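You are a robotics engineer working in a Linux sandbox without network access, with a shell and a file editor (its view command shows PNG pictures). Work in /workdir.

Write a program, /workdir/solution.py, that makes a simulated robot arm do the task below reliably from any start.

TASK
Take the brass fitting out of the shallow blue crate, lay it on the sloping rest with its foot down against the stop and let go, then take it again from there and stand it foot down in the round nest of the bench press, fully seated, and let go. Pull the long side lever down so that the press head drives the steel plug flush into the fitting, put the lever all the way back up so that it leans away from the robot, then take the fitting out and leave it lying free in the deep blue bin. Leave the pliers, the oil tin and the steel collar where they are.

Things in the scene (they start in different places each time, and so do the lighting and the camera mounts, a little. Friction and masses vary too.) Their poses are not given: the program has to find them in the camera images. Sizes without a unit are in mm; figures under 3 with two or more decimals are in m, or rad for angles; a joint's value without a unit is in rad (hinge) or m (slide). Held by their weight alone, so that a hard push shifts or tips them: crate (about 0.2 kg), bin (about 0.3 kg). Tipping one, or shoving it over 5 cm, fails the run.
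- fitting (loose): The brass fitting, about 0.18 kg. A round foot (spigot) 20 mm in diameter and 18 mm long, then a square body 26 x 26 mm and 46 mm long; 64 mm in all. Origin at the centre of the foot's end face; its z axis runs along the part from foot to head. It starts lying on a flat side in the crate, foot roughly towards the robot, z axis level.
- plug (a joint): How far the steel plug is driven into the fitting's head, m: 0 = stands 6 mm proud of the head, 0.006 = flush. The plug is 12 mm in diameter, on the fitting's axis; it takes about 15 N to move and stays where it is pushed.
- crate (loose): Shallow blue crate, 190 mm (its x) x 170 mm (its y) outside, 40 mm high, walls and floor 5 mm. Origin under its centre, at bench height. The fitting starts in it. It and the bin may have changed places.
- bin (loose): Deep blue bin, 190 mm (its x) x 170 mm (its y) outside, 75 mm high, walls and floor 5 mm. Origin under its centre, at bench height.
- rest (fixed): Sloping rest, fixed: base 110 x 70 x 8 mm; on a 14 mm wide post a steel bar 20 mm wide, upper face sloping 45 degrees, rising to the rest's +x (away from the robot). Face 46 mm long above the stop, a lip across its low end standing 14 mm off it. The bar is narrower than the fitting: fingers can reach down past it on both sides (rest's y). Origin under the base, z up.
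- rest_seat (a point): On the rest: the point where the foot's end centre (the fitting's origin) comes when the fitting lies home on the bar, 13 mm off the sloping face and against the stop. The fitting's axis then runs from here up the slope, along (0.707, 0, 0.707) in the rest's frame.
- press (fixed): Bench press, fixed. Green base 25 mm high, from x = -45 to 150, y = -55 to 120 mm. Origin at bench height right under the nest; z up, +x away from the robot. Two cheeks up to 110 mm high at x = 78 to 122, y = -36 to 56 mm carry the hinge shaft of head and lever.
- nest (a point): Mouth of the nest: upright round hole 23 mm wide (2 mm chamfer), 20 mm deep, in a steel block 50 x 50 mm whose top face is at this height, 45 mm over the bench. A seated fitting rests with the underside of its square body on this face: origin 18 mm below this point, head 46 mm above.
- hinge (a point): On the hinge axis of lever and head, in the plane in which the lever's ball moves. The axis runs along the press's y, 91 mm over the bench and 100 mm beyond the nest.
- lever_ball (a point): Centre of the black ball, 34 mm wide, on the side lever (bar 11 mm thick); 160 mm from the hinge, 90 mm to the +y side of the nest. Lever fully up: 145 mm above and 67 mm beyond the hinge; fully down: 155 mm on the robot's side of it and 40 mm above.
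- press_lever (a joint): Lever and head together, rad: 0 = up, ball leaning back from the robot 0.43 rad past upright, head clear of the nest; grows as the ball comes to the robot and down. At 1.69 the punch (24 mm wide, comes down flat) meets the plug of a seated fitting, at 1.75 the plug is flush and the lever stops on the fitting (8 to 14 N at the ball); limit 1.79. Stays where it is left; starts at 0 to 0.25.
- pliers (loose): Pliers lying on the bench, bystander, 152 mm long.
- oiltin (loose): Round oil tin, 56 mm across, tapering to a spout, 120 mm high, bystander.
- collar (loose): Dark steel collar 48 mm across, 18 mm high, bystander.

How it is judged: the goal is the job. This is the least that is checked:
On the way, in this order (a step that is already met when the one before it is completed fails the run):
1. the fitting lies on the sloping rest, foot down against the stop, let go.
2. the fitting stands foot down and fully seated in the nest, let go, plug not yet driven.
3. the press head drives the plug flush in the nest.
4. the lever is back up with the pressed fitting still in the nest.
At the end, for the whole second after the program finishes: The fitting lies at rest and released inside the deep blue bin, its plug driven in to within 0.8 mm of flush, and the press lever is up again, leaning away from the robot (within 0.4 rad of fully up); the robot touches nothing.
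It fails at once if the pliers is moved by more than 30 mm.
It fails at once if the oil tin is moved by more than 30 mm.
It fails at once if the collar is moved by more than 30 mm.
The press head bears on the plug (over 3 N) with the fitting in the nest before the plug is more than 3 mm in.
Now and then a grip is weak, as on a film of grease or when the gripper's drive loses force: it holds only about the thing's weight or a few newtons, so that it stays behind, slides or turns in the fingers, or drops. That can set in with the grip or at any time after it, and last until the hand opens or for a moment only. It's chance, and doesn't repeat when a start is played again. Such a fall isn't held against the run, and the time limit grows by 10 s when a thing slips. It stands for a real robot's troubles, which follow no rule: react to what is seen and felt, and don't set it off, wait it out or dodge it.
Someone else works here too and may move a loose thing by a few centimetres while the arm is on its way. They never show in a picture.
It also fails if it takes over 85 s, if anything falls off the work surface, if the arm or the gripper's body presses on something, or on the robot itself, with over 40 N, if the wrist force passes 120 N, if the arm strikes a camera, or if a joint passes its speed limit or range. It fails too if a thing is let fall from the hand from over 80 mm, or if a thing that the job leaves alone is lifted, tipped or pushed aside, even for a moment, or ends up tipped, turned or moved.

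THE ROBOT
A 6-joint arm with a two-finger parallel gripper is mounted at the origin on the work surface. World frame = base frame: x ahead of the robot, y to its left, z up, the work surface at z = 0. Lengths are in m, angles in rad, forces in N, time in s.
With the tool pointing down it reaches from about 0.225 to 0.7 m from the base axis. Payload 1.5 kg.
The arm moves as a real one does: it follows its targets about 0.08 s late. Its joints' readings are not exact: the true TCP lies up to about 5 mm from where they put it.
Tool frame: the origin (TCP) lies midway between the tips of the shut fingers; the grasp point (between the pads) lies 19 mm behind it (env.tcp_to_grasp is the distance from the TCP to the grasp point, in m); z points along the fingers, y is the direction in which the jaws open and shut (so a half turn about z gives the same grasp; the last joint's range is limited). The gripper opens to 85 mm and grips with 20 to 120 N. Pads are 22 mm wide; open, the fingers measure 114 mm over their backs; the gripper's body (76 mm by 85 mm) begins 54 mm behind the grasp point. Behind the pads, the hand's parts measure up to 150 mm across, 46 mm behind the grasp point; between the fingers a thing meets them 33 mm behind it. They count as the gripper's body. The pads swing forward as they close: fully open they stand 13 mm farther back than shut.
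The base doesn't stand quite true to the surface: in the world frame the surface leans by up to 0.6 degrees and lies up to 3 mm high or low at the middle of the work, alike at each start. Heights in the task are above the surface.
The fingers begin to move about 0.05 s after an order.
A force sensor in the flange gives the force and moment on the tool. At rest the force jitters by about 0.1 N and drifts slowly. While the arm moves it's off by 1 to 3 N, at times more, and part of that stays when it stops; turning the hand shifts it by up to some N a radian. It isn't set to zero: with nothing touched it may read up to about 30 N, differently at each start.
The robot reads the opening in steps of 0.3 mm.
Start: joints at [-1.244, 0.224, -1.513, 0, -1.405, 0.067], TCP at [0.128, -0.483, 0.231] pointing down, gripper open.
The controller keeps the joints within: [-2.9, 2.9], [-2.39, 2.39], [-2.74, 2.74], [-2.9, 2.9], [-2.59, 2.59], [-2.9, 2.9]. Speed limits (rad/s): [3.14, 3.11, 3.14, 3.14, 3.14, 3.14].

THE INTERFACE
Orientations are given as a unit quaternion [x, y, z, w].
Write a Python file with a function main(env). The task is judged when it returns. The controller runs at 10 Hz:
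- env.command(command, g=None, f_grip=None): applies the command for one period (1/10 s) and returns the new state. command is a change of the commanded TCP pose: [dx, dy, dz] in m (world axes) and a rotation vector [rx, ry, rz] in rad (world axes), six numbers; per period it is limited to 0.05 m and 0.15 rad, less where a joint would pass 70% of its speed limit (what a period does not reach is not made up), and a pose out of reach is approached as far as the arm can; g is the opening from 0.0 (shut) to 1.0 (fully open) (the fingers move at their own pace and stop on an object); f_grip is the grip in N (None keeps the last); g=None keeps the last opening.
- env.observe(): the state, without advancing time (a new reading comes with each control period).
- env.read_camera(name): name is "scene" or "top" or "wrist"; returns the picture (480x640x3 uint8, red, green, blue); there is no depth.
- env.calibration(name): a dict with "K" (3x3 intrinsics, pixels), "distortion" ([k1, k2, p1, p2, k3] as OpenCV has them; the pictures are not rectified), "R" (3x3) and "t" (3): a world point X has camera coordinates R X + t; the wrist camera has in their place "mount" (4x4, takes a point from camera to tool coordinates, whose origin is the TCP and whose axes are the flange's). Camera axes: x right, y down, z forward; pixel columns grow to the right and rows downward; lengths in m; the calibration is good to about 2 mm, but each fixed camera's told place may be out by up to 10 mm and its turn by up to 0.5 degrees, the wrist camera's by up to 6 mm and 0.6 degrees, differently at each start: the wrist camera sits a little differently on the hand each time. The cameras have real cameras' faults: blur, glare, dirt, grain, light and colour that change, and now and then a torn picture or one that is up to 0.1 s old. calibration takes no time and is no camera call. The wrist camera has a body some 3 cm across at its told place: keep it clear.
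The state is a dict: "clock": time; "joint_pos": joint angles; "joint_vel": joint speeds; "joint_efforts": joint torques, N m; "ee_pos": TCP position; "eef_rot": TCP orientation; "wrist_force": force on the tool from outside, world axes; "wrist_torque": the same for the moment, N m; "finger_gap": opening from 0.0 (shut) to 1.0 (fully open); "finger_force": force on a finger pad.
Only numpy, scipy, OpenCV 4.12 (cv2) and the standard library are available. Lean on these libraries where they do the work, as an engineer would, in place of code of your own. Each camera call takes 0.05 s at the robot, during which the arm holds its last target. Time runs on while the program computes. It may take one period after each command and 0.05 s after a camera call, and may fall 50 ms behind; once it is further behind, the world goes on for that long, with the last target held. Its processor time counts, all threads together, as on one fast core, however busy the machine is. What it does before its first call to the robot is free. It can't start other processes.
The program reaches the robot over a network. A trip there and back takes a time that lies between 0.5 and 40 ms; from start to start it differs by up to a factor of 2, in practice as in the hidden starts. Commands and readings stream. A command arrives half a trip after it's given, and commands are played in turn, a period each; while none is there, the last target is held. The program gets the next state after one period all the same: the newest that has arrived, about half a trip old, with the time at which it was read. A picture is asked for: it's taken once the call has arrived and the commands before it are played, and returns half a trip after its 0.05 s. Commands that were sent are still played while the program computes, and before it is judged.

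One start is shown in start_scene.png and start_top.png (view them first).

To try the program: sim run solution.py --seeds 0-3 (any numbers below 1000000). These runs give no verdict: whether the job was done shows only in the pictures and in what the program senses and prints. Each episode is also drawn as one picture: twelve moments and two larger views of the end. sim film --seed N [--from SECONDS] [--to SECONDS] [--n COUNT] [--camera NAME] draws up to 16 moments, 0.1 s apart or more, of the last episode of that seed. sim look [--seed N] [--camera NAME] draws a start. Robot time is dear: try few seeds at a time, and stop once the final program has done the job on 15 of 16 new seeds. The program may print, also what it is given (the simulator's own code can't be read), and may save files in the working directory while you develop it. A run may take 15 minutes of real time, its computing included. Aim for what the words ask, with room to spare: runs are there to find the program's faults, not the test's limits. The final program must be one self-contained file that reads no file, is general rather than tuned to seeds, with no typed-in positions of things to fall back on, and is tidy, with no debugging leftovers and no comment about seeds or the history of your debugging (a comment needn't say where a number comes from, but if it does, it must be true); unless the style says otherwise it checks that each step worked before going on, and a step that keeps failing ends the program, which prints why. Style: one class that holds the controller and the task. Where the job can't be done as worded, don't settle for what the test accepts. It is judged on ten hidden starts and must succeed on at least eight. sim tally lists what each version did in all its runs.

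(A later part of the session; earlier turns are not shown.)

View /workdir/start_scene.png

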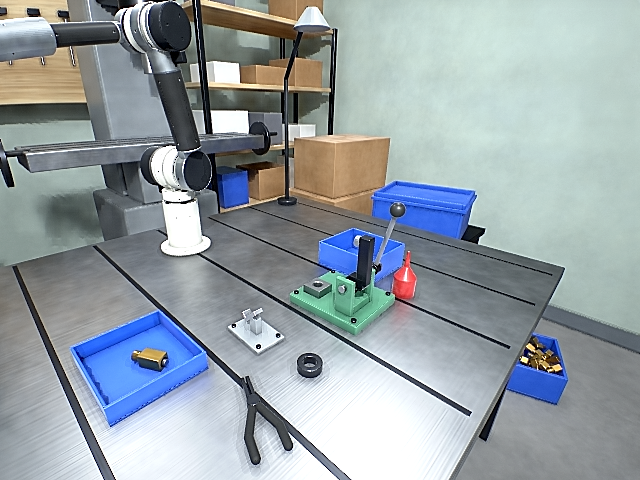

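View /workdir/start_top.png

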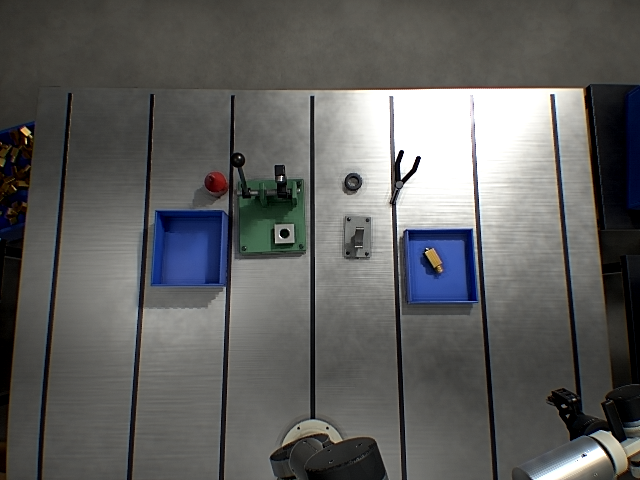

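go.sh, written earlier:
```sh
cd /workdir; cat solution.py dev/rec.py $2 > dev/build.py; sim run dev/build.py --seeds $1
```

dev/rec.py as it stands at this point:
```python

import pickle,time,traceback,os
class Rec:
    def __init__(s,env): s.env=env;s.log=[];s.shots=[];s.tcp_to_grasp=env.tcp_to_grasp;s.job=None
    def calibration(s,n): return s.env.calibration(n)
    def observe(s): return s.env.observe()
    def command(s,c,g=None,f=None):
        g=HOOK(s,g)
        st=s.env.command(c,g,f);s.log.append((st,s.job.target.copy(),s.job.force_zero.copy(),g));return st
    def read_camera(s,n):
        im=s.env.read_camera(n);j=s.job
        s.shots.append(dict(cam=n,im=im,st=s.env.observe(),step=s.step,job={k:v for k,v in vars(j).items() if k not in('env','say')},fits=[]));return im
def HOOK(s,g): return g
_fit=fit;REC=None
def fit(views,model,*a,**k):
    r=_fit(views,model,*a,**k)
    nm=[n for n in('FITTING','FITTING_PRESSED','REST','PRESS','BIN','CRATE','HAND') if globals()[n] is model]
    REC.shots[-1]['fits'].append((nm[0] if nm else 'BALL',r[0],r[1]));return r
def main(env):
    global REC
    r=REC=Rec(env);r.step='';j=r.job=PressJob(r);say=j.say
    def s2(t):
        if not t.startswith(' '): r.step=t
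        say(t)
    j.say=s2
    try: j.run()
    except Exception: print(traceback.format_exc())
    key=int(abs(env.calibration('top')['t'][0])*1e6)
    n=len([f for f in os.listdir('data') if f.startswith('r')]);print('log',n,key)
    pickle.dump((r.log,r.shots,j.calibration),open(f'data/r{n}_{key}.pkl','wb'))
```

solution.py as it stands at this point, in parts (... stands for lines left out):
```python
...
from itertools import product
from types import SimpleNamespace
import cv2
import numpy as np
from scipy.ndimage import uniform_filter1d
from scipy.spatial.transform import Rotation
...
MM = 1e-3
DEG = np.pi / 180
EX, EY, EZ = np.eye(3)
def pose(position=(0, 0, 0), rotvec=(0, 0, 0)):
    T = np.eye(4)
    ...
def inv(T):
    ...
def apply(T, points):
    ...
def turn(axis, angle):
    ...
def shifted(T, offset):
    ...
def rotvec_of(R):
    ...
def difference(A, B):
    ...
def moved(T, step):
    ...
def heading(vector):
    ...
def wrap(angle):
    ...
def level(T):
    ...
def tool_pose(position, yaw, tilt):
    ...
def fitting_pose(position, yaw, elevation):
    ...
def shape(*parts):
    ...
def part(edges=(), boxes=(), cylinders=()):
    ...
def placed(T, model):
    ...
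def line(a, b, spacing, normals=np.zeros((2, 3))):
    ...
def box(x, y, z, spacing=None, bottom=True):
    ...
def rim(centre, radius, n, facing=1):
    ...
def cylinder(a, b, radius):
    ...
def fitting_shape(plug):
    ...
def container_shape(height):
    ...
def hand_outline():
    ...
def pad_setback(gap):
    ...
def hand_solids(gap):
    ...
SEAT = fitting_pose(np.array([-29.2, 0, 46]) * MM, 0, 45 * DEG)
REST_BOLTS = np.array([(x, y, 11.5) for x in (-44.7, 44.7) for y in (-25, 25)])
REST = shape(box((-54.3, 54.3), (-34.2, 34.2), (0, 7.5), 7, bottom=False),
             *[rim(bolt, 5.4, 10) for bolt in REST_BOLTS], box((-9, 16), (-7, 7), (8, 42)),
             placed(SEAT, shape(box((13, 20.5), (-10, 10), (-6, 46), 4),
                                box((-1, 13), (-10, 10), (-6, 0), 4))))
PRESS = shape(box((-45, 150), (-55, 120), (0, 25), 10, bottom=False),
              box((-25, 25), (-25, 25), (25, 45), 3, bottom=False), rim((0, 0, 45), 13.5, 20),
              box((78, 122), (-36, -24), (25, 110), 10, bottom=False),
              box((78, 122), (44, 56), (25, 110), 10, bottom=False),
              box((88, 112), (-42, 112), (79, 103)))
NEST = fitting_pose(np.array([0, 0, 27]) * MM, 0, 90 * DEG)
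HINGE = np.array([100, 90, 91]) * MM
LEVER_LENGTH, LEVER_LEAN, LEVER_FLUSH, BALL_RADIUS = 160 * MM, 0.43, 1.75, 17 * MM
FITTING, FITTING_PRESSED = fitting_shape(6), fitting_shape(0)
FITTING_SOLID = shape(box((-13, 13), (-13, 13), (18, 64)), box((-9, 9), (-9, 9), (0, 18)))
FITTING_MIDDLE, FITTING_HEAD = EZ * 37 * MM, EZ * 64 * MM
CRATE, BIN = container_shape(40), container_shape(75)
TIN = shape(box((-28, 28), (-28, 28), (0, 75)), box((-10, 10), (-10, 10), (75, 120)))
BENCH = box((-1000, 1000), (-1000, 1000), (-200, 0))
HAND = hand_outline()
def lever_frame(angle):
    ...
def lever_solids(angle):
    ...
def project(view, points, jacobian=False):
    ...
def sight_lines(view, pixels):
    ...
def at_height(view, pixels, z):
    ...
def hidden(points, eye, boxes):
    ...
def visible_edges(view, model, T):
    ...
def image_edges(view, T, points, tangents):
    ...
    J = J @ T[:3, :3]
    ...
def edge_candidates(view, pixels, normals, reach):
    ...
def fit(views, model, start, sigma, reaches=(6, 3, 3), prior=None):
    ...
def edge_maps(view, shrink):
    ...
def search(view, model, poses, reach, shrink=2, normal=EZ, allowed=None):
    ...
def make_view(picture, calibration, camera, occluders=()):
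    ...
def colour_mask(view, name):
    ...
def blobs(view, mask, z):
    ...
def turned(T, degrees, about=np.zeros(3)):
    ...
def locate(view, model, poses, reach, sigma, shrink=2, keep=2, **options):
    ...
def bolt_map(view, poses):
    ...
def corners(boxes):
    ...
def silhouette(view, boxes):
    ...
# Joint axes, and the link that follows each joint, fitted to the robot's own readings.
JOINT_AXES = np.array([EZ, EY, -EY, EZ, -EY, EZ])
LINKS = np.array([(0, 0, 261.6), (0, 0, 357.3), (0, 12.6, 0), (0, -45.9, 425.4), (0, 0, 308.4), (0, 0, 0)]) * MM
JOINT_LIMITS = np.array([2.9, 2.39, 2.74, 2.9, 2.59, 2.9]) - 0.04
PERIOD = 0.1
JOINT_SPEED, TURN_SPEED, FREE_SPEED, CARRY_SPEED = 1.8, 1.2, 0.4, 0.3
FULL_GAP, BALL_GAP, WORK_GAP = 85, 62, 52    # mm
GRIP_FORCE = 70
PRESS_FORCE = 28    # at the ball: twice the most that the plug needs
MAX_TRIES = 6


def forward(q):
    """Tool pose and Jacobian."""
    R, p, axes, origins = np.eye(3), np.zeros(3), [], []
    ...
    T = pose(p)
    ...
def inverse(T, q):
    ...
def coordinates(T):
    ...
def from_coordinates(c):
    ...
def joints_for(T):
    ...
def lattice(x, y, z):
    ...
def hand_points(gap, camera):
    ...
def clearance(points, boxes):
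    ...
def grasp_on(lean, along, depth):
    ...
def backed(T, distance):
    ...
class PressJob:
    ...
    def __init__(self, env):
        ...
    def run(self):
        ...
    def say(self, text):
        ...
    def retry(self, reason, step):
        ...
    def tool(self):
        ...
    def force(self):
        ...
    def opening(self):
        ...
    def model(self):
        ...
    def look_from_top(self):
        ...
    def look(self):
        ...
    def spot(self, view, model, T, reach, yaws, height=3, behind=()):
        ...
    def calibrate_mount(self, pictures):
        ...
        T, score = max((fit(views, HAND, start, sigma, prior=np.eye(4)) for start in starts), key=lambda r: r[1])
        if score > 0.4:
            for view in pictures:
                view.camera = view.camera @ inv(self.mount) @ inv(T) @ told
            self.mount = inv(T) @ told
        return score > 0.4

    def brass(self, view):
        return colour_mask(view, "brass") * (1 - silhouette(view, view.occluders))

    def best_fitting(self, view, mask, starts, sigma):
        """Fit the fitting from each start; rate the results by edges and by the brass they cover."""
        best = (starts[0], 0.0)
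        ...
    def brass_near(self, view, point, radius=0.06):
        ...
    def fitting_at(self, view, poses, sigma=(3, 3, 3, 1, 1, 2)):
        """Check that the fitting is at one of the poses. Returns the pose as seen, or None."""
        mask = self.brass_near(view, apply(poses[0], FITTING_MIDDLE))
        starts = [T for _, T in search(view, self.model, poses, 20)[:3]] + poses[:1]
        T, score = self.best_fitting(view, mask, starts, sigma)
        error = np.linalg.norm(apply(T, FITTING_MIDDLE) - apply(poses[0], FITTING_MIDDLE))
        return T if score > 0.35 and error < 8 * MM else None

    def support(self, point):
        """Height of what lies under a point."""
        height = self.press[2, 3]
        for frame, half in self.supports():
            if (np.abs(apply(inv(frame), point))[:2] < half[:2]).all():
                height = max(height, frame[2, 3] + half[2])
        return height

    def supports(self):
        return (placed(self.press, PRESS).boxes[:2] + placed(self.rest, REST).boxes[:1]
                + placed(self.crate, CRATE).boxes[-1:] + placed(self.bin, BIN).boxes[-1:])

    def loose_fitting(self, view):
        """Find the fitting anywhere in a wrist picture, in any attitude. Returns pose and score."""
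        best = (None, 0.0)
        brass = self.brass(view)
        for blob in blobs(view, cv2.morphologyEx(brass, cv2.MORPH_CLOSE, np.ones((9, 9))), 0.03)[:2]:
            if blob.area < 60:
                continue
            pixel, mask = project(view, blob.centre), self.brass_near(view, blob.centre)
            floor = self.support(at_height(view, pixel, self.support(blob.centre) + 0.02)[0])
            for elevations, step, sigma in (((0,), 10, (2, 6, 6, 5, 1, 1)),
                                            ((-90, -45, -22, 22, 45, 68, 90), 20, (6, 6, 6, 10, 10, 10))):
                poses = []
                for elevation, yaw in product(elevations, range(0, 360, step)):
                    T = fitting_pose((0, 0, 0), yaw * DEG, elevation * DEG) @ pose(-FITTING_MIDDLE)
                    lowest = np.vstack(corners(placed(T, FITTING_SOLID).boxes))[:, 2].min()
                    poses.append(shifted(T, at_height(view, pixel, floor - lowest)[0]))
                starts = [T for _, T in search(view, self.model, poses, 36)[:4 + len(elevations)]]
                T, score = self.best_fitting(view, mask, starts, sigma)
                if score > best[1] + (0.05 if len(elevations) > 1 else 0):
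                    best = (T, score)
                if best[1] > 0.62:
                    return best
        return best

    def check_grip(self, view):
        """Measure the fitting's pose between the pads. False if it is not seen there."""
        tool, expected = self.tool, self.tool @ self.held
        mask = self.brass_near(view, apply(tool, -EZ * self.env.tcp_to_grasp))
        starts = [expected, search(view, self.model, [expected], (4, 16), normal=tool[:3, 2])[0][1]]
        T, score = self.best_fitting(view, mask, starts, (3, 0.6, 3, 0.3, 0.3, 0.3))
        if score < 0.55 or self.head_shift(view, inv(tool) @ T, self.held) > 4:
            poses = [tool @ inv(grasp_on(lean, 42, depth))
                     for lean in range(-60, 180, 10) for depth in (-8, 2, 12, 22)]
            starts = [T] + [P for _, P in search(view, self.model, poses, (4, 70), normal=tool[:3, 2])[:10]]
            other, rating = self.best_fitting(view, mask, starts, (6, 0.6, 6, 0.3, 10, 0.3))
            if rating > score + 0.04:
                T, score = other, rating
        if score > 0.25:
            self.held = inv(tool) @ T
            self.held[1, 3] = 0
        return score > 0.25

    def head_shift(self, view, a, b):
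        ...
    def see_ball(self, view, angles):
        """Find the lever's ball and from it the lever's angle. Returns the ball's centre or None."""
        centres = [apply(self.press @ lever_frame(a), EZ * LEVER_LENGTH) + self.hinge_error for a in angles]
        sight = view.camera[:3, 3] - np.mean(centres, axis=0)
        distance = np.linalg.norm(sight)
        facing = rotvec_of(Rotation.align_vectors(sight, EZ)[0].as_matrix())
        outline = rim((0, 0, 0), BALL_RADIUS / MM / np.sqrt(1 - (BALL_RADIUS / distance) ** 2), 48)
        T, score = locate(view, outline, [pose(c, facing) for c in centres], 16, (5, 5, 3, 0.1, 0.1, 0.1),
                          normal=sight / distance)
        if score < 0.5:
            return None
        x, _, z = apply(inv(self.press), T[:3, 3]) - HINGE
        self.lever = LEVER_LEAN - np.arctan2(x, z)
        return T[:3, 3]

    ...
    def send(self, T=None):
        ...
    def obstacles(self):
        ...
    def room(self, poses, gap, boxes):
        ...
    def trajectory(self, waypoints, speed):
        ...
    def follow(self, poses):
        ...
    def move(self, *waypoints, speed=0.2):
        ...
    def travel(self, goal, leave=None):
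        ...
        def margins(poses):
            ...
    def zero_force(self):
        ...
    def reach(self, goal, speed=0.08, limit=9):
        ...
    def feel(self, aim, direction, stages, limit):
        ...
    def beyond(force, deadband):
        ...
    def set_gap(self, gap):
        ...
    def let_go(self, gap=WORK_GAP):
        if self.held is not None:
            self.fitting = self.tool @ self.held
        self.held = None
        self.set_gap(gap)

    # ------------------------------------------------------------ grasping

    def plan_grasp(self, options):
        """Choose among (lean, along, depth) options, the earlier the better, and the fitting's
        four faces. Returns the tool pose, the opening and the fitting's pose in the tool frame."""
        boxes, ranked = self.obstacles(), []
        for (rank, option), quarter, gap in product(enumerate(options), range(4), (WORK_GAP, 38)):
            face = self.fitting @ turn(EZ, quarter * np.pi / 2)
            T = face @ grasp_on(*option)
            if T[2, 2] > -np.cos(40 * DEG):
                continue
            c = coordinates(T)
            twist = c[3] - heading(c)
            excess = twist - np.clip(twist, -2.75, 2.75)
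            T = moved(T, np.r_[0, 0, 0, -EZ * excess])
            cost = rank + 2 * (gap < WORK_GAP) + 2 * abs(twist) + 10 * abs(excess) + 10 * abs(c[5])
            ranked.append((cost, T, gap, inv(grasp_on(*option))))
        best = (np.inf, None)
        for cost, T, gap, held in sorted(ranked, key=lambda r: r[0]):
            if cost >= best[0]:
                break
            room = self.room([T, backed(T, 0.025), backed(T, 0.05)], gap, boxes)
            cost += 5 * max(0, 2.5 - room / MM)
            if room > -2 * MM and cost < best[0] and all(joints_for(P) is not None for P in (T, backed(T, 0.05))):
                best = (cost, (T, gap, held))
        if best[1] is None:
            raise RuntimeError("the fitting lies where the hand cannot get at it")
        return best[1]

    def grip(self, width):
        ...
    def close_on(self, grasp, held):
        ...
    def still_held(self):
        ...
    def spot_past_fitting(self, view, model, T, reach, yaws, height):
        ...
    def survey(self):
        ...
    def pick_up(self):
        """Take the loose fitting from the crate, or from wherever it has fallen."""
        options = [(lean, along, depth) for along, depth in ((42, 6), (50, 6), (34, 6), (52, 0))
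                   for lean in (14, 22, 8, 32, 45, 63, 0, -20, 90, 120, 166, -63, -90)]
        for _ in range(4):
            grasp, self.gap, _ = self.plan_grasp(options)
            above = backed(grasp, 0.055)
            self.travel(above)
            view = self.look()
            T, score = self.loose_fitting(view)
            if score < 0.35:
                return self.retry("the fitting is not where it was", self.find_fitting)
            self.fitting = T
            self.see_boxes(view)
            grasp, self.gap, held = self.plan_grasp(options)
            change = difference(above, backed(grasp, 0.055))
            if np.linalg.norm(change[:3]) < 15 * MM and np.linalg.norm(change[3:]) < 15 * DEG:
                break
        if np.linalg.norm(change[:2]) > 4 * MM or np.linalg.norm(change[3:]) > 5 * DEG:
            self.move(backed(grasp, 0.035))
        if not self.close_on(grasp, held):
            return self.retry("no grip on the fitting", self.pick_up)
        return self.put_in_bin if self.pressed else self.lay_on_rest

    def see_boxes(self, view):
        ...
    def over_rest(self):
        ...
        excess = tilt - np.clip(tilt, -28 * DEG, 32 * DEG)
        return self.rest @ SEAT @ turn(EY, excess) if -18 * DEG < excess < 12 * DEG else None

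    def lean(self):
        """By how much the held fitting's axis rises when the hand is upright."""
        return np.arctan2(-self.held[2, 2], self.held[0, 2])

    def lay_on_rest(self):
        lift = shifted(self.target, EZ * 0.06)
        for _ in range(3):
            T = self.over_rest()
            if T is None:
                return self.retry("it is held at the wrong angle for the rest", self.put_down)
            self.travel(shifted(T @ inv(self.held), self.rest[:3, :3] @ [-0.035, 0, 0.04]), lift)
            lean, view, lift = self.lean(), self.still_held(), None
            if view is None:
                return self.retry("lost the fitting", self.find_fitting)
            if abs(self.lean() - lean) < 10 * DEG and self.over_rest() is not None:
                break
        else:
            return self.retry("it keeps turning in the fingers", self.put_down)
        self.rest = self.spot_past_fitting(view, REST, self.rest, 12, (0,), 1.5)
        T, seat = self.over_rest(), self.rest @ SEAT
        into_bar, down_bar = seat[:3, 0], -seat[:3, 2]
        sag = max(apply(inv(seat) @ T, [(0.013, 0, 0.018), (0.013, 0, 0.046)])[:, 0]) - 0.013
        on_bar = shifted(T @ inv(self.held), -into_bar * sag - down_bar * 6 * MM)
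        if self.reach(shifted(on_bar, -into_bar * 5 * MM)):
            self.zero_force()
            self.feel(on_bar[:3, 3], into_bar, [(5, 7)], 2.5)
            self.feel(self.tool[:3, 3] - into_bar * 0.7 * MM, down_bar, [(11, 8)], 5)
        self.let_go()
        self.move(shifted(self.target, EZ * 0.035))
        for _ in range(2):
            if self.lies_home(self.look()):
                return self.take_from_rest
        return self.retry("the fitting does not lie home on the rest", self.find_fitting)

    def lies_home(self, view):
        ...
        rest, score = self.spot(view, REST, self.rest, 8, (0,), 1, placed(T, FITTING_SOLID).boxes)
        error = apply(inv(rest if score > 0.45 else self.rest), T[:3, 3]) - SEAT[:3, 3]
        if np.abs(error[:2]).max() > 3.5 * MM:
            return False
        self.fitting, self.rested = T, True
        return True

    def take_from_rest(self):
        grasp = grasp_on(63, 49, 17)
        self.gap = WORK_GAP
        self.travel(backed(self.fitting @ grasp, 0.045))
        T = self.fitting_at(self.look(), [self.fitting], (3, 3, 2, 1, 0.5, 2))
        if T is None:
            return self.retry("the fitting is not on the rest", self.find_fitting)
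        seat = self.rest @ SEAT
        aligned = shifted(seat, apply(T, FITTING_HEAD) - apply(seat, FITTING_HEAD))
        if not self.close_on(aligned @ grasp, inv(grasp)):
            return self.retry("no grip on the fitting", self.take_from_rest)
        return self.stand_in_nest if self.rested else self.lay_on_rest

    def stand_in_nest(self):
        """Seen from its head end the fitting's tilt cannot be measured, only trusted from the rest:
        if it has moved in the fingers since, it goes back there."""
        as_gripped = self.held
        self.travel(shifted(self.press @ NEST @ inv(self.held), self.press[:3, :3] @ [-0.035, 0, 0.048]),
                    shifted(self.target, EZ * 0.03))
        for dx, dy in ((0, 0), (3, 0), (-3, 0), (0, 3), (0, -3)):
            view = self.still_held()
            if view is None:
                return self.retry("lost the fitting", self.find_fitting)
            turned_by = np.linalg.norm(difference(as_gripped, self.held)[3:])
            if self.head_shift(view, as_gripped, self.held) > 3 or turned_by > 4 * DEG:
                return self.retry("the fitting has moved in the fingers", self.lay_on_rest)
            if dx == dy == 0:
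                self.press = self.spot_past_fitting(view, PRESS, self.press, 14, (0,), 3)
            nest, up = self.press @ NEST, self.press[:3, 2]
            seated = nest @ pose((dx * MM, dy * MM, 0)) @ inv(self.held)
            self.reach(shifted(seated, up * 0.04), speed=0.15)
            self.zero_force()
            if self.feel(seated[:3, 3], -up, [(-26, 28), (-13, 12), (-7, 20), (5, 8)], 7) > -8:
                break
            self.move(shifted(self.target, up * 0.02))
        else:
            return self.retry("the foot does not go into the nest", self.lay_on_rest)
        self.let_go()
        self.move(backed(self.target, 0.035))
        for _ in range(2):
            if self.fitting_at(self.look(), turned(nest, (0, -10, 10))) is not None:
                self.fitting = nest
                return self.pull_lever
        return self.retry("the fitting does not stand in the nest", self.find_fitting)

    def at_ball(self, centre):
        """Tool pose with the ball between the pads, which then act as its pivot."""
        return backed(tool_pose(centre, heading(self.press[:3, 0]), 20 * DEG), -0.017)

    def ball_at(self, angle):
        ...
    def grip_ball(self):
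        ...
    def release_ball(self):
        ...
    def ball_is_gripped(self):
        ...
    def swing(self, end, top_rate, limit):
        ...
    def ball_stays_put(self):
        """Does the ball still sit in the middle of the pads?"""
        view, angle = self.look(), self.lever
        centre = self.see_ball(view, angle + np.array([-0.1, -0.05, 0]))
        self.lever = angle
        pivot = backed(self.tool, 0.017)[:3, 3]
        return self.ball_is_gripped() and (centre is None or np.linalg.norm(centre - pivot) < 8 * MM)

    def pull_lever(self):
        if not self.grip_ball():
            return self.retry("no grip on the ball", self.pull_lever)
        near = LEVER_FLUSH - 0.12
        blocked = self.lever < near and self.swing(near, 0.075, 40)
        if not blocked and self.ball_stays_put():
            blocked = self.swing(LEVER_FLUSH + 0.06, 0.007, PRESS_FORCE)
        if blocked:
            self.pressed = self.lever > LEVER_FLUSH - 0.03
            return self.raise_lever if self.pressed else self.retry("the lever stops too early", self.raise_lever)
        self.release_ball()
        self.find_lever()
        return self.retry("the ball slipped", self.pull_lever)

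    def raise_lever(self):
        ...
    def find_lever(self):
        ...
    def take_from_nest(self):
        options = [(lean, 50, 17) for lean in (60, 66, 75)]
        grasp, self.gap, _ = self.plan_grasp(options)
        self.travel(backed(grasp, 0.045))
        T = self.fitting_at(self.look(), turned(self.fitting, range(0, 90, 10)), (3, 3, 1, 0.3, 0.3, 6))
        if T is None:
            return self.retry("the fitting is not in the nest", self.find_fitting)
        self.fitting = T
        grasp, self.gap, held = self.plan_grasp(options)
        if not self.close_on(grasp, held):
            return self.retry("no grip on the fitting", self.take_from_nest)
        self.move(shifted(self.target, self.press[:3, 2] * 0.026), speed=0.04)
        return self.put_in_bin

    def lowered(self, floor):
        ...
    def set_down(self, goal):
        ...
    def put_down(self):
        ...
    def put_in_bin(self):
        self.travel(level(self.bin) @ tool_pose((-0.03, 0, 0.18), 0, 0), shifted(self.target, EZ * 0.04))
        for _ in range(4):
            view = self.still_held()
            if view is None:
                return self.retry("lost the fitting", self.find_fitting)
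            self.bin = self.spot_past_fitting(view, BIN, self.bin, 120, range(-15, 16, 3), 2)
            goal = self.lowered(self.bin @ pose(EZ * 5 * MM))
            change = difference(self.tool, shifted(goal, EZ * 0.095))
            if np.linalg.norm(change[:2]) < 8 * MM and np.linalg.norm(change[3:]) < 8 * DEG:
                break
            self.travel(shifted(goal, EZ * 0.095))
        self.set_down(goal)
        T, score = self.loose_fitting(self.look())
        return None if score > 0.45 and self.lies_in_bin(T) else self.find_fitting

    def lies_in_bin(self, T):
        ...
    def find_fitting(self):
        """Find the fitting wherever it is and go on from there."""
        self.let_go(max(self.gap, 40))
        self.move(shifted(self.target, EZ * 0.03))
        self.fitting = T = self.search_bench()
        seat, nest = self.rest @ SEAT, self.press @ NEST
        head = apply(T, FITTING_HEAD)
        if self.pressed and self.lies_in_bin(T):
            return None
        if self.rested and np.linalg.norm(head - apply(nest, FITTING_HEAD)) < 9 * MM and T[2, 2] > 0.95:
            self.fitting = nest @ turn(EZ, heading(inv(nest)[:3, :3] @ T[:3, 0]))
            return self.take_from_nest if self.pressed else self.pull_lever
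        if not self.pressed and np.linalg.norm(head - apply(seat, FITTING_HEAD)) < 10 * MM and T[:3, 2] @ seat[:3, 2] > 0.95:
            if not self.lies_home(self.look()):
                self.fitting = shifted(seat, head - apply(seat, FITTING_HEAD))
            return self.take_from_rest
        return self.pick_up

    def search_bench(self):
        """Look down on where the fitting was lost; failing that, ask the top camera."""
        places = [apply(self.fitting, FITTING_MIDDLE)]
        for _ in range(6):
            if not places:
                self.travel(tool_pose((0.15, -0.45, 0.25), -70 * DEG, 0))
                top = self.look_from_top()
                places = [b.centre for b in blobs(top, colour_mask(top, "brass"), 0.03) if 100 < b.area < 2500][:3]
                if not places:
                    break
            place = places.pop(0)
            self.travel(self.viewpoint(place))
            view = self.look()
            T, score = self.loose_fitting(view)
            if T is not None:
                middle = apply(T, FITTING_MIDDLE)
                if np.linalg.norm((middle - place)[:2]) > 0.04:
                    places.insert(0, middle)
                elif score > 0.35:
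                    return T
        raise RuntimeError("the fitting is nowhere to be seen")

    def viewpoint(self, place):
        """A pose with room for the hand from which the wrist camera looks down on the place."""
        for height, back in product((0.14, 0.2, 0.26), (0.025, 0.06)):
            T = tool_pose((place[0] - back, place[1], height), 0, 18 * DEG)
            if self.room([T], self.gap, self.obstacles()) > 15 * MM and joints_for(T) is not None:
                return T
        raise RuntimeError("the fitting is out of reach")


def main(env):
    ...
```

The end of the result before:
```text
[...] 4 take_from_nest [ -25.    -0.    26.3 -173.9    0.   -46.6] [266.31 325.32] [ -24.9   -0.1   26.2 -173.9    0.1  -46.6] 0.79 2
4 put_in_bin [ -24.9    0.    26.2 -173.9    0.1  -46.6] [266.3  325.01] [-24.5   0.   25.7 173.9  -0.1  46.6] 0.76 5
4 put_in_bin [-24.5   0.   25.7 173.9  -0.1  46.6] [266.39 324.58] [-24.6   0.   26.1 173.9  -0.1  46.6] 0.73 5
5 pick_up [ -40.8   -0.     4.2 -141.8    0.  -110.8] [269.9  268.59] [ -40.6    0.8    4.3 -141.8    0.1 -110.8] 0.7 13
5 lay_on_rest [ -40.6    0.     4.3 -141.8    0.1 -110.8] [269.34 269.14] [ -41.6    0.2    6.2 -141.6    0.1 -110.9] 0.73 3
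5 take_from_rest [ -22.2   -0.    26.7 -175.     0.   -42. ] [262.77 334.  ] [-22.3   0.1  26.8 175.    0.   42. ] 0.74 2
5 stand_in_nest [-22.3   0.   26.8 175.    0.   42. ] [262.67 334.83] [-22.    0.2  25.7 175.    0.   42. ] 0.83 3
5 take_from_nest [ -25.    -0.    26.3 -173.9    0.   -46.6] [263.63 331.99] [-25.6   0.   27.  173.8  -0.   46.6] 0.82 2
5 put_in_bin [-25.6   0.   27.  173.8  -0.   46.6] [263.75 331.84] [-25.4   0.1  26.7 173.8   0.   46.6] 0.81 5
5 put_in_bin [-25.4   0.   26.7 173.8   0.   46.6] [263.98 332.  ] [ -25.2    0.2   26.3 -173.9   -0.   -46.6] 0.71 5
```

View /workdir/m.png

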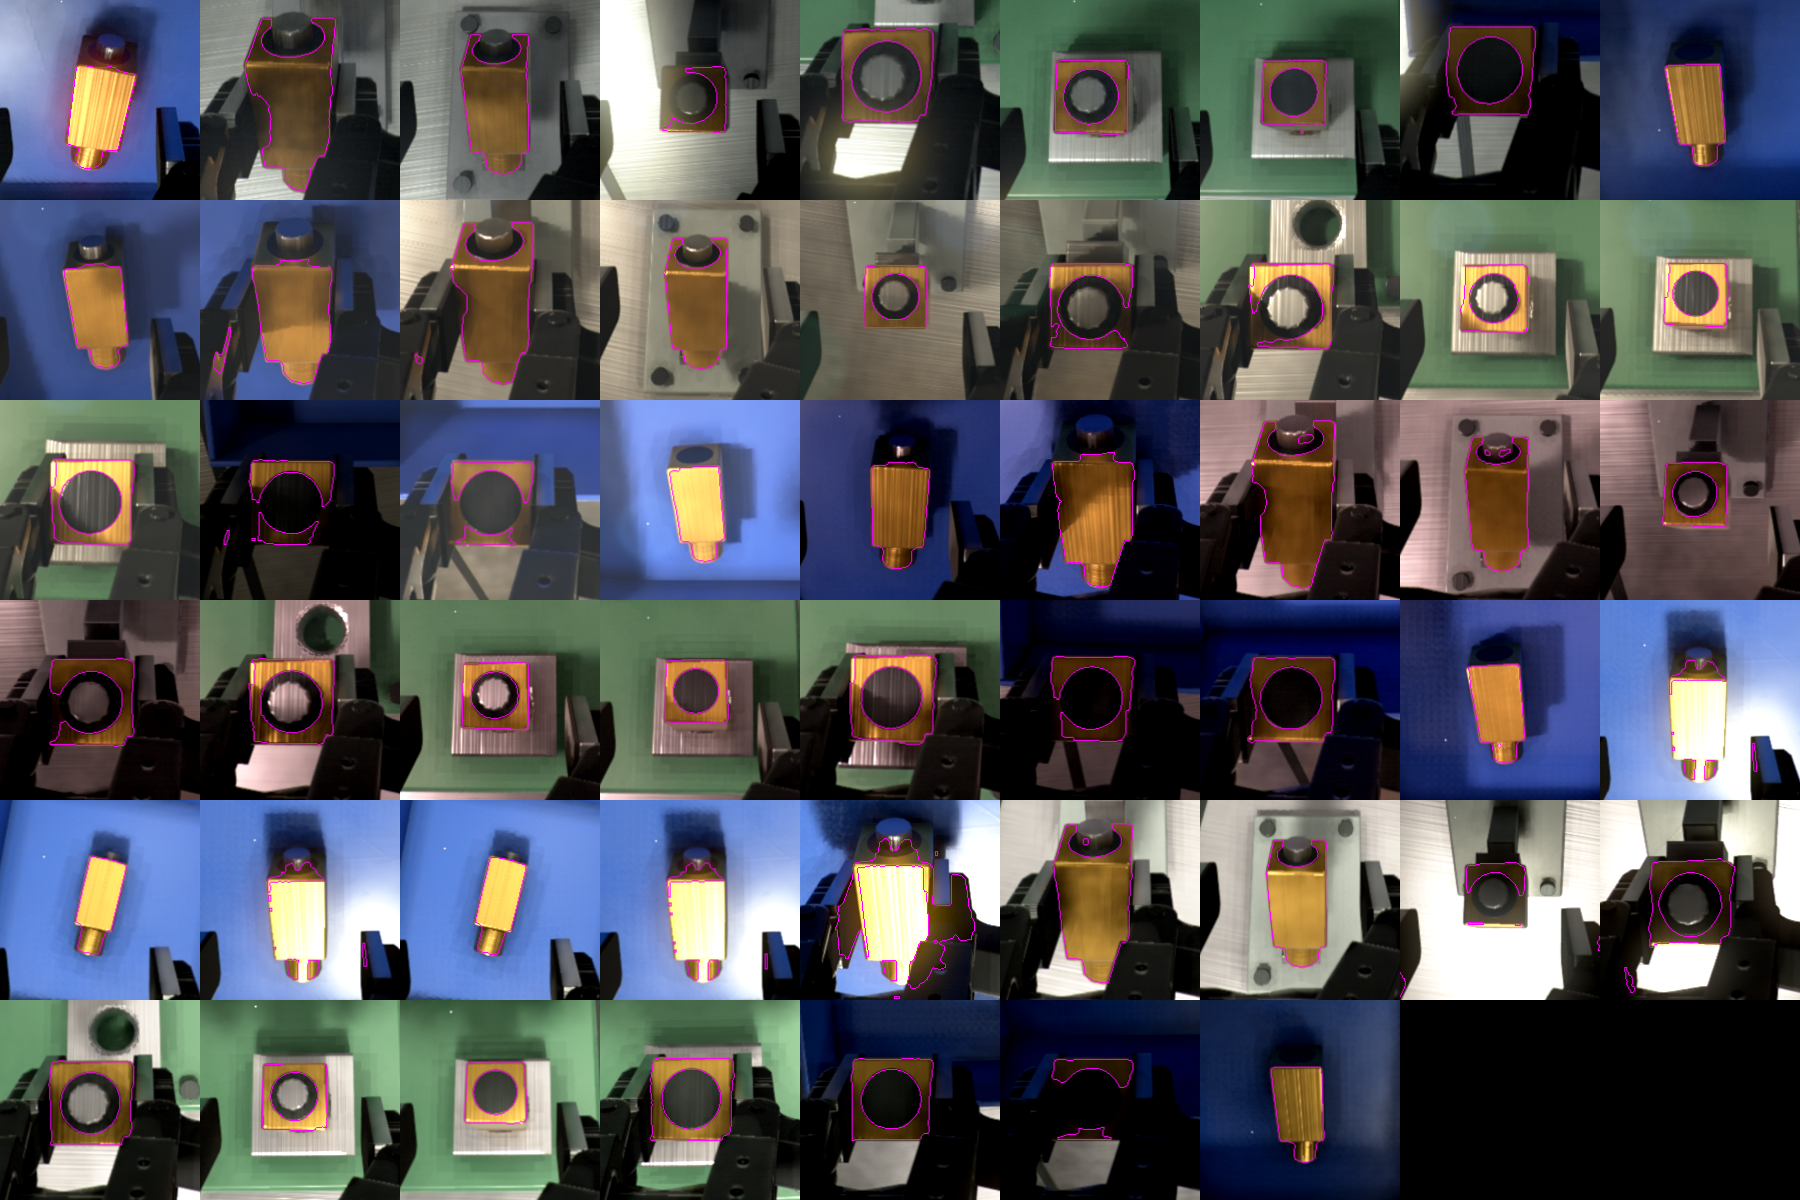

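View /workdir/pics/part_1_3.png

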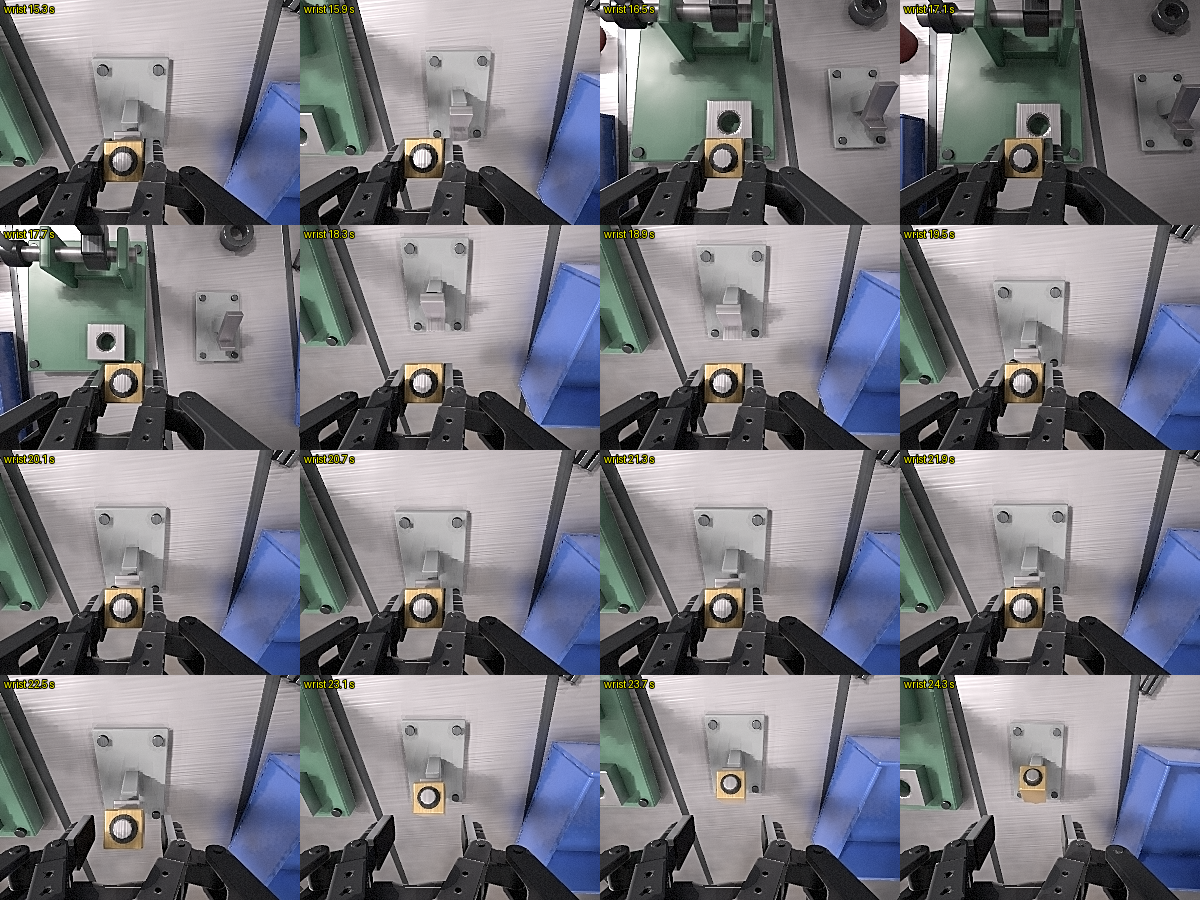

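```bash
cd /workdir; cat > dev/ed.py <<'E'
s=open('/workdir/solution.py').read()
def rep(a,b,new):
    global s
    i=s.index(a);j=s.index(b,i);s=s[:i]+new+s[j:]
def sub(a,b):
    global s
    assert s.count(a)==1,(s.count(a),a)
    s=s.replace(a,b)
def save(): open('/workdir/solution.py','w').write(s)
E
python3 - <<'E'
exec(open('dev/ed.py').read())
rep("    def brass(self","    def support(self",'''    def brass(self, view, point=None, radius=0.06):
        """Brass-coloured pixels clear of the hand; only those near the point if one is given."""
        if view.brass is None:
            view.brass = colour_mask(view, "brass") * (1 - silhouette(view, view.occluders))
        if point is None:
            return view.brass
        size = view.K[0, 0] * radius / np.linalg.norm(point - view.camera[:3, 3])
        centre = np.rint(project(view, point)[0]).astype(int)
        return view.brass * cv2.circle(np.zeros_like(view.brass), centre, int(size), 1, -1)

    def best_fitting(self, views, starts, sigma):
        """Fit the fitting from each start, and rate the results by their edges and by how much of
        the brass around them they cover. Returns the best pose and its rating."""
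        best = (starts[0], 0.0)
        for start in starts:
            T, score = fit(views, self.model, start, sigma, (5, 3, 3))
            if score <= best[1]:
                continue
            around = covered = area = 1
            for view in views:
                mask = self.brass(view, apply(T, FITTING_MIDDLE))
                inside = silhouette(view, placed(T, FITTING_SOLID).boxes)
                around += cv2.countNonZero(mask)
                covered += cv2.countNonZero(cv2.dilate(inside, np.ones((7, 7))) * mask)
                area += cv2.countNonZero(inside)
            score *= min(1, 1.1 * covered / around) * min(1, 16 * covered / area)
            if score > best[1]:
                best = (T, score)
        return best

    def fitting_at(self, view, poses, sigma=(3, 3, 3, 1, 1, 2), within=8 * MM):
        """Look for the fitting near one of the poses. Returns its pose as seen, or None."""
        middle = apply(poses[0], FITTING_MIDDLE)
        reach = 4 + view.K[0, 0] * within / np.linalg.norm(middle - view.camera[:3, 3])
        starts = [T for _, T in search(view, self.model, poses, int(reach))[:4]] + poses[:1]
        T, score = self.best_fitting([view], starts, sigma)
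        return T if score > 0.42 and np.linalg.norm(apply(T, FITTING_MIDDLE) - middle) < within else None

    def brass_patches(self, view, z):
        mask = cv2.morphologyEx(self.brass(view), cv2.MORPH_CLOSE, np.ones((15, 15)))
        return [b.centre for b in blobs(view, mask, z) if 80 < b.area < 4500]

''')
rep("    def loose_fitting","    def check_grip",'''    def loose_fitting(self, views, place):
        """The fitting's pose, in any attitude, from two views of the brass seen at `place` in the
        first. The attitudes it is likely to have get a small head start. Returns pose and rating."""
        first, second = views
        pixel, eye = project(first, place), first.camera[:3, 3]

        def on_sight_line(z, yaw, elevation, roll=0):
            middle = at_height(first, pixel, z)[0]
            return fitting_pose(middle, yaw * DEG, elevation * DEG) @ turn(EZ, roll * DEG) @ pose(-FITTING_MIDDLE)

        def at_best_depth(T):
            ray = apply(T, FITTING_MIDDLE) - eye
            ray /= np.linalg.norm(ray)
            return search(second, self.model, [shifted(T, ray * d * MM) for d in range(-24, 25, 8)], 2)[0][1]

        def brass_under(z):
            return self.brass(second, at_height(first, pixel, z)[0], 0.02).sum()

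        floor = self.support(at_height(first, pixel, self.support(place) + 0.02)[0])
        lying = search(first, self.model, [on_sight_line(floor + 0.013, yaw, 0) for yaw in range(0, 360, 10)], 30)
        homes = [self.rest @ SEAT] + turned(self.press @ NEST, range(0, 90, 15))
        homes = [T for T in homes if np.linalg.norm(project(first, apply(T, FITTING_MIDDLE)) - pixel) < 50]
        likely = lying[:4] + (search(first, self.model, homes, 12)[:2] if homes else [])
        T, score = self.best_fitting(views, [T for _, T in likely], (3, 3, 3, 3, 1.5, 2))
        if score > 0.62:
            return T, score
        heights = np.arange(0.012, 0.09, 0.006)
        weights = np.array([brass_under(z) for z in heights], float) + 1
        z = np.average(heights, weights=(weights / weights.max()) ** 12)
        attitudes = [*product((-90, -65, -45, 45, 65, 90), (0,)), *product((-25, 0, 25), (-30, 0, 30))]
        poses = [on_sight_line(z, yaw, *attitude) for yaw in range(0, 360, 18) for attitude in attitudes]
        starts = [at_best_depth(P) for _, P in search(first, self.model, poses, 24)[:12]]
        other, rating = self.best_fitting(views, starts + [T], (8, 8, 8, 12, 12, 12))
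        other, rating = self.best_fitting(views, [other], (8, 8, 8, 12, 12, 12))
        return (other, rating) if rating > score + 0.04 else (T, score)

''')
sub("""        mask = self.brass_near(view, apply(tool, -EZ * self.env.tcp_to_grasp))
""","")
sub("self.best_fitting(view, mask, starts, (3, 0.6","self.best_fitting([view], starts, (3, 0.6")
sub("self.best_fitting(view, mask, starts, (6, 0.6","self.best_fitting([view], starts, (6, 0.6")
sub("maps={},","maps={}, brass=None,")
rep("    def plan_grasp","            face = self.fitting",'''    def plan_grasp(self, options):
        """Choose among (cost, lean, along, depth) options and the fitting's four faces.
        Returns the tool pose, the opening and the fitting's pose in the tool frame."""
        boxes, ranked = self.obstacles(), []
        for (cost, *option), quarter, gap in product(options, range(4), (WORK_GAP, 38)):
''')
sub("cost = rank + 2 * (gap < WORK_GAP) + 2 * abs(twist) + 10 * abs(excess) + 10 * abs(c[5])","cost += 2 * (gap < WORK_GAP) + 2 * abs(twist) + 10 * abs(excess) + 10 * abs(c[5])")
sub("options = [(lean, 50, 17) for lean in (60, 66, 75)]","options = [(0, 60, 50, 17), (1, 66, 50, 17), (2, 75, 50, 17)]")
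rep("        options = [(lean, along, depth)","        if np.linalg.norm(change[:2]) > 4",'''        leans = {14: 0, 22: 1, 8: 2, 32: 3, 45: 4, 63: 5}
        leans.update({lean: 6 if self.pressed else 20 for lean in (0, -20, -63, -90, 90, 120, 150, 166, 180)})
        options = [(cost + extra, lean, along, depth) for lean, cost in leans.items()
                   for extra, along, depth in ((0, 42, 6), (3, 50, 6), (4, 32, 6), (5, 46, 0), (7, 56, 3))]
        grasp, self.gap, held = self.plan_grasp(options)
        for _ in range(3):
            above = backed(grasp, 0.055)
            self.travel(above)
            view = self.look()
            poses = turned(self.fitting, sorted(range(-42, 43, 6), key=abs), FITTING_MIDDLE)
            T = self.fitting_at(view, poses, (3, 3, 3, 2, 1.5, 2), within=0.06)
            if T is None:
                return self.retry("the fitting is not where it was", self.find_fitting)
            self.fitting = T
            self.see_boxes(view)
            grasp, self.gap, held = self.plan_grasp(options)
            change = difference(above, backed(grasp, 0.055))
            if np.linalg.norm(change[:3]) < 15 * MM and np.linalg.norm(change[3:]) < 15 * DEG:
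                break
        else:
            return self.retry("the fitting keeps shifting", self.find_fitting)
''')
rep("        self.move(shifted(self.target, EZ * 0.035))\n        for _ in range(2):\n            if self.lies_home","    def take_from_rest",'''        if self.lies_home():
            return self.take_from_rest
        return self.retry("the fitting does not lie home on the rest", self.find_fitting)

    def lies_home(self):
        """Look from above: does the fitting lie on the bar with its foot at the stop?"""
        seat = self.rest @ SEAT
        self.travel(shifted(seat @ grasp_on(14, 42, 6), EZ * 0.04), shifted(self.target, EZ * 0.03))
        for _ in range(2):
            view = self.look()
            T = self.fitting_at(view, [seat], (0.7, 3, 4, 2, 1, 2))
            if T is None:
                continue
            rest, score = self.spot(view, REST, self.rest, 8, (0,), 1, placed(T, FITTING_SOLID).boxes)
            error = apply(inv(rest if score > 0.45 else self.rest), T[:3, 3]) - SEAT[:3, 3]
            if abs(error[0]) < 2.5 * MM and abs(error[1]) < 5 * MM:
                self.fitting, self.rested = T, True
                return True
        return False

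''')
sub("""        T, score = self.loose_fitting(self.look())
        return None if score > 0.45 and self.lies_in_bin(T) else self.find_fitting""","""        lying = fitting_pose(apply(self.bin, EZ * 0.018), heading(self.bin[:3, 0]), 0) @ pose(-FITTING_MIDDLE)
        T = self.fitting_at(self.look(), turned(lying, range(0, 360, 10), FITTING_MIDDLE), within=0.06)
        return None if T is not None else self.find_fitting""")
sub("if not self.lies_home(self.look()):","if not self.lies_home():")
rep("    def search_bench","    def viewpoint",'''    def search_bench(self):
        """Look down on where the fitting was lost; failing that, ask the top camera."""
        places = [apply(self.fitting, FITTING_MIDDLE)]
        for _ in range(6):
            if not places:
                self.travel(tool_pose((0.15, -0.45, 0.25), -70 * DEG, 0))
                places = self.brass_patches(self.look_from_top(), 0.03)[:3]
                if not places:
                    break
            self.travel(self.viewpoint(places.pop(0), 0.03))
            wide = self.look()
            for place in self.brass_patches(wide, 0.03)[:2]:
                self.travel(self.viewpoint(place, -0.04 * np.sign(self.target[1, 3] - place[1])))
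                T, score = self.loose_fitting([wide, self.look()], place)
                if score > 0.4:
                    return T
                if score > 0.15:
                    places.append(place)
        raise RuntimeError("the fitting is nowhere to be seen")

''')
rep("    def viewpoint","        raise RuntimeError(\"the fitting is out of reach",'''    def viewpoint(self, place, side):
        """A pose with room for the hand from which the wrist camera looks down on the place."""
        for height, back in product((0.14, 0.2, 0.26), (0.025, 0.06)):
            T = tool_pose((place[0] - back, place[1] + 0.02 + side, height), 0, 18 * DEG)
            if self.room([T], self.gap, self.obstacles()) > 15 * MM and joints_for(T) is not None:
                return T
''')
sub("-0.04 * np.sign(self.target[1, 3] - place[1])","-0.04 * np.sign(wide.camera[1, 3] - place[1])")
# lever
sub("""        x, _, z = apply(inv(self.press), T[:3, 3]) - HINGE
        self.lever = LEVER_LEAN - np.arctan2(x, z)
        return T[:3, 3]
""","""        self.lever = self.lever_angle(T[:3, 3])
        return T[:3, 3]

    def lever_angle(self, ball):
        x, _, z = apply(inv(self.press), ball) - HINGE
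        return LEVER_LEAN - np.arctan2(x, z)
""")
sub("            blocked = self.swing(LEVER_FLUSH + 0.06, 0.007, PRESS_FORCE)","            blocked = self.swing(LEVER_FLUSH + 0.11, 0.007, PRESS_FORCE)")
sub("self.pressed = self.lever > LEVER_FLUSH - 0.03","self.pressed = self.lever_angle(self.pivot) > LEVER_FLUSH - 0.04")
sub("""        pivot = backed(self.tool, 0.017)[:3, 3]
        return self.ball_is_gripped() and (centre is None or np.linalg.norm(centre - pivot) < 8 * MM)""","""        return self.ball_is_gripped() and (centre is None or np.linalg.norm(centre - self.pivot) < 8 * MM)""")
sub("""20 * DEG), -0.017)
""","""20 * DEG), -BALL_DEPTH)

    @property
    def pivot(self):
        return backed(self.tool, BALL_DEPTH)[:3, 3]
""")
sub("GRIP_FORCE = 70","BALL_DEPTH = 17 * MM    # of the gripped ball's centre behind the TCP\nGRIP_FORCE = 70")
sub("PRESS_FORCE = 28    # at the ball: twice the most that the plug needs","PRESS_FORCE = 27        # at the ball: about twice the most that the plug needs")
save()
r=open('dev/rec.py').read()
r=r.replace("""        st=s.env.command(c,g,f);""","""        st=s.env.command(c,g,f)
        if st['clock']>s.nextdump: s.nextdump+=9.9;s.dump()
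        """).replace("s.job=None\n","""s.job=None;s.nextdump=83.5;s.name=None
    def dump(s):
        if s.name is None:
            n=len([f for f in os.listdir('data') if f.startswith('r')]);print('log',n);s.name=f"data/r{n}_{int(abs(s.env.calibration('top')['t'][0])*1e6)}.pkl"
        pickle.dump((s.log,s.shots,s.job.calibration),open(s.name,'wb'))
""")
r=r[:r.index("    key=int(")]+"    r.dump()\n"
open('dev/rec.py','w').write(r)
E
cat > dev/t7.py <<'E'
__name__='x';exec(open('dev/v.py').read())
for n in(3,4,5):
  log,shots,cal=load(n);j=PressJob.__new__(PressJob);vars(j).update([s for s in shots if s['step']=='pull_lever'][0]['job'])
  for st,T,z,g in log:
    F=st['wrist_force']-z
    if F[2]>27 and st['finger_gap']<.4 and st['finger_gap']>.35: j.state=st;print(n,st['clock'],j.lever_angle(j.pivot),j.lever_angle(backed(T,.017)[:3,3]),F)
  for s in shots:
    if s['cam']=='wrist' and s['step']=='lay_on_rest' and s['job']['held'] is None:
        R,T=[max((f for f in s['fits'] if f[0]==k),key=lambda f:f[2])[1] for k in('REST','FITTING')];print(show(inv(R)@T))
    if s['cam']=='wrist' and s['step']=='pick_up' and s['job']['held'] is None:
        vars(j).update(s['job']);t=time.time();v=wview(s,cal);T=j.fitting_at(v,turned(j.fitting,sorted(range(-42,43,6),key=abs),FITTING_MIDDLE),(3,3,3,2,1.5,2),.06);print(show(T),j.best_fitting([v],[T],(3,3,3,2,1.5,2))[1],time.time()-t)
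E
python3 dev/t7.py
cat > dev/drop.py <<'E'

_rng=None
def _drop(self):
    global _rng
    if _rng is None: _rng=np.random.default_rng(int(abs(self.press[0,3])*1e6))
    k=_rng.integers(5)
    base,lo,hi=[(self.press,(-.06,-.07,.09),(.0,.1,.11)),(self.rest,(-.06,-.04,.11),(.02,.04,.12)),(self.rest,(-.1,-.08,.09),(-.03,.1,.12)),(self.press,(-.07,.0,.08),(-.04,.13,.1)),(self.crate,(-.08,-.08,.08),(.0,.08,.11))][k]
    T=tool_pose(apply(base,_rng.uniform(lo,hi)),_rng.uniform(-.3,.3),_rng.uniform(0,.5))
    self.travel(T,shifted(self.target,EZ*.06));self.say(f'  drop {k}, lean {self.lean()/DEG:.0f}')
    self.let_go(40);self.send();self.send();self.send()
    return self.find_fitting
PressJob.lay_on_rest=_drop;PressJob.stand_in_nest=_drop
MAX_TRIES=50
_run=PressJob.find_fitting
def find_fitting(self):
    if self.state['clock']>72: return None
    r=_run(self);T=self.fitting;self.say(f'  at {np.round(apply(T,FITTING_MIDDLE)*1e3)} yaw {heading(T[:3,2])/DEG:.0f} elev {np.arcsin(T[2,2])/DEG:.0f}');return r
PressJob.find_fitting=find_fitting
E
bash dev/go.sh 6-7 dev/drop.py
```

```text
3 28.25 1.7685195585509659 1.8143025464943536 [-11.77  -4.    34.26]
3 31.525 1.757430453459667 1.7742020065125452 [-18.45   7.11  32.  ]
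3 31.625 1.7576942267222844 1.7812020065125453 [-17.04   4.79  34.5 ]
[ 441.7 -315.5   16.4   11.    90.4  -10.6] 0.7244713939761245 0.0610506534576416
[-29.5  -1.5  44.8   0.8  45.4   0.2]
4 33.375 1.7627025654237347 1.7791729895107569 [-19.18   4.13  32.32]
4 33.475 1.7633624825225969 1.7861729895107568 [-24.2    6.08  41.3 ]
4 33.575 1.7628984375991492 1.7761729895107568 [-13.28   4.65  28.84]
[435.6 316.3  20.2   6.8  90.3  -6.7] 0.7827061545325686 0.05095839500427246
[-29.3  -0.7  44.5   1.   45.6   0.2]
5 39.0083 1.7922268592360115 1.810846645818993 [-18.37   5.05  31.16]
5 42.3 1.7800599063493292 1.7962287103734664 [-19.64   4.74  31.99]
5 42.4 1.7806427414058763 1.8032287103734663 [-23.73   6.48  40.04]
5 42.5 1.7801647170143207 1.793228710373466 [-13.38   5.69  28.52]
[ 474.5 -300.5   17.4   10.8   90.   -10.1] 0.7839195401433203 0.04715108871459961
[ 474.8 -299.8   17.1   10.9   89.9  -10.2] 0.7894328607421109 0.047301530838012695
[ 474.7 -299.8   16.8   10.8   89.9  -10.2] 0.7824998455982188 0.046608686447143555
[-29.5  -1.   44.8   0.8  45.5   0.6]
seed 6: ran (27.79 s, 1.4 s of it while the program computed)
  peaks (forces smoothed over 0.04 s; joint_speed as a share of its limit): {'wrist_N': 16.16, 'joint_speed': 0.53}
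  printed:
      0.0 s  survey
      2.5 s  pick_up
      5.8 s  _drop
      7.2 s    drop 4, lean -65
      7.7 s  find_fitting
     10.0 s    at [ 462. -296.   18.] yaw -77 elev -1
     10.0 s  pick_up
     13.6 s  _drop
     15.6 s    drop 1, lean 14
     16.1 s  find_fitting
     18.5 s    at [ 530. -190.   14.] yaw -62 elev -0
     18.5 s  pick_up
     21.9 s  _drop
     23.6 s    drop 4, lean 14
     24.1 s  find_fitting
     26.3 s    at [ 423. -362.   17.] yaw -1 elev 0
     26.3 s  pick_up
     26.3 s  giving up: the fitting lies where the hand cannot get at it
    log 6
seed 7: ran (83.73 s, 4.97 s of it while the program computed)
  peaks (forces smoothed over 0.04 s; joint_speed as a share of its limit): {'wrist_N': 52.7, 'joint_speed': 0.56}
  printed:
      0.0 s  survey
      2.4 s  pick_up
      6.1 s  _drop
      8.2 s    drop 1, lean 14
      8.7 s  find_fitting
     12.0 s    at [518. -99.  71.] yaw 11 elev 45
     12.0 s  take_from_rest
     15.1 s  _drop
     16.1 s    drop 1, lean 63
     16.6 s  find_fitting
     18.9 s    at [ 552. -165.   13.] yaw -15 elev -0
     18.9 s  pick_up
     22.1 s    no grip on the fitting
     22.1 s  pick_up
     24.8 s    the fitting keeps shifting
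     24.8 s  find_fitting
     27.8 s    at [ 552. -165.   13.] yaw -15 elev 0
     27.8 s  pick_up
     31.2 s  _drop
     34.0 s    drop 4, lean 32
     34.5 s  find_fitting
     36.8 s    at [469. 277.  23.] yaw -21 elev 1
     36.8 s  pick_up
     39.8 s    no grip on the fitting
     39.8 s  pick_up
     42.1 s    no grip on the fitting
     42.1 s  pick_up
     44.9 s    the fitting keeps shifting
     44.9 s  find_fitting
     47.7 s    at [468. 277.  22.] yaw -22 elev 0
     47.7 s  pick_up
     53.0 s    no grip on the fitting
     53.0 s  pick_up
     57.1 s    no grip on the fitting
     57.1 s  pick_up
     60.4 s    no grip on the fitting
     60.4 s  pick_up
     63.6 s    no grip on the fitting
     63.6 s  pick_up
     66.7 s    no grip on the fitting
     66.7 s  pick_up
     69.8 s    no grip on the fitting
     69.8 s  pick_up
     72.8 s    no grip on the fitting
     72.8 s  pick_up
     75.9 s    no grip on the fitting
     75.9 s  pick_up
     79.0 s    no grip on the fitting
     79.0 s  pick_up
     81.8 s    no grip on the fitting
     81.8 s  pick_up
     82.3 s    the fitting is not where it was
     82.3 s  find_fitting
     82.3 s  done: the pressed fitting lies in the bin
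    log 7
seed 6 drawn, picture: /workdir/pics/film_11_6.png
seed 7 drawn, picture: /workdir/pics/film_11_7.png
2 run
```

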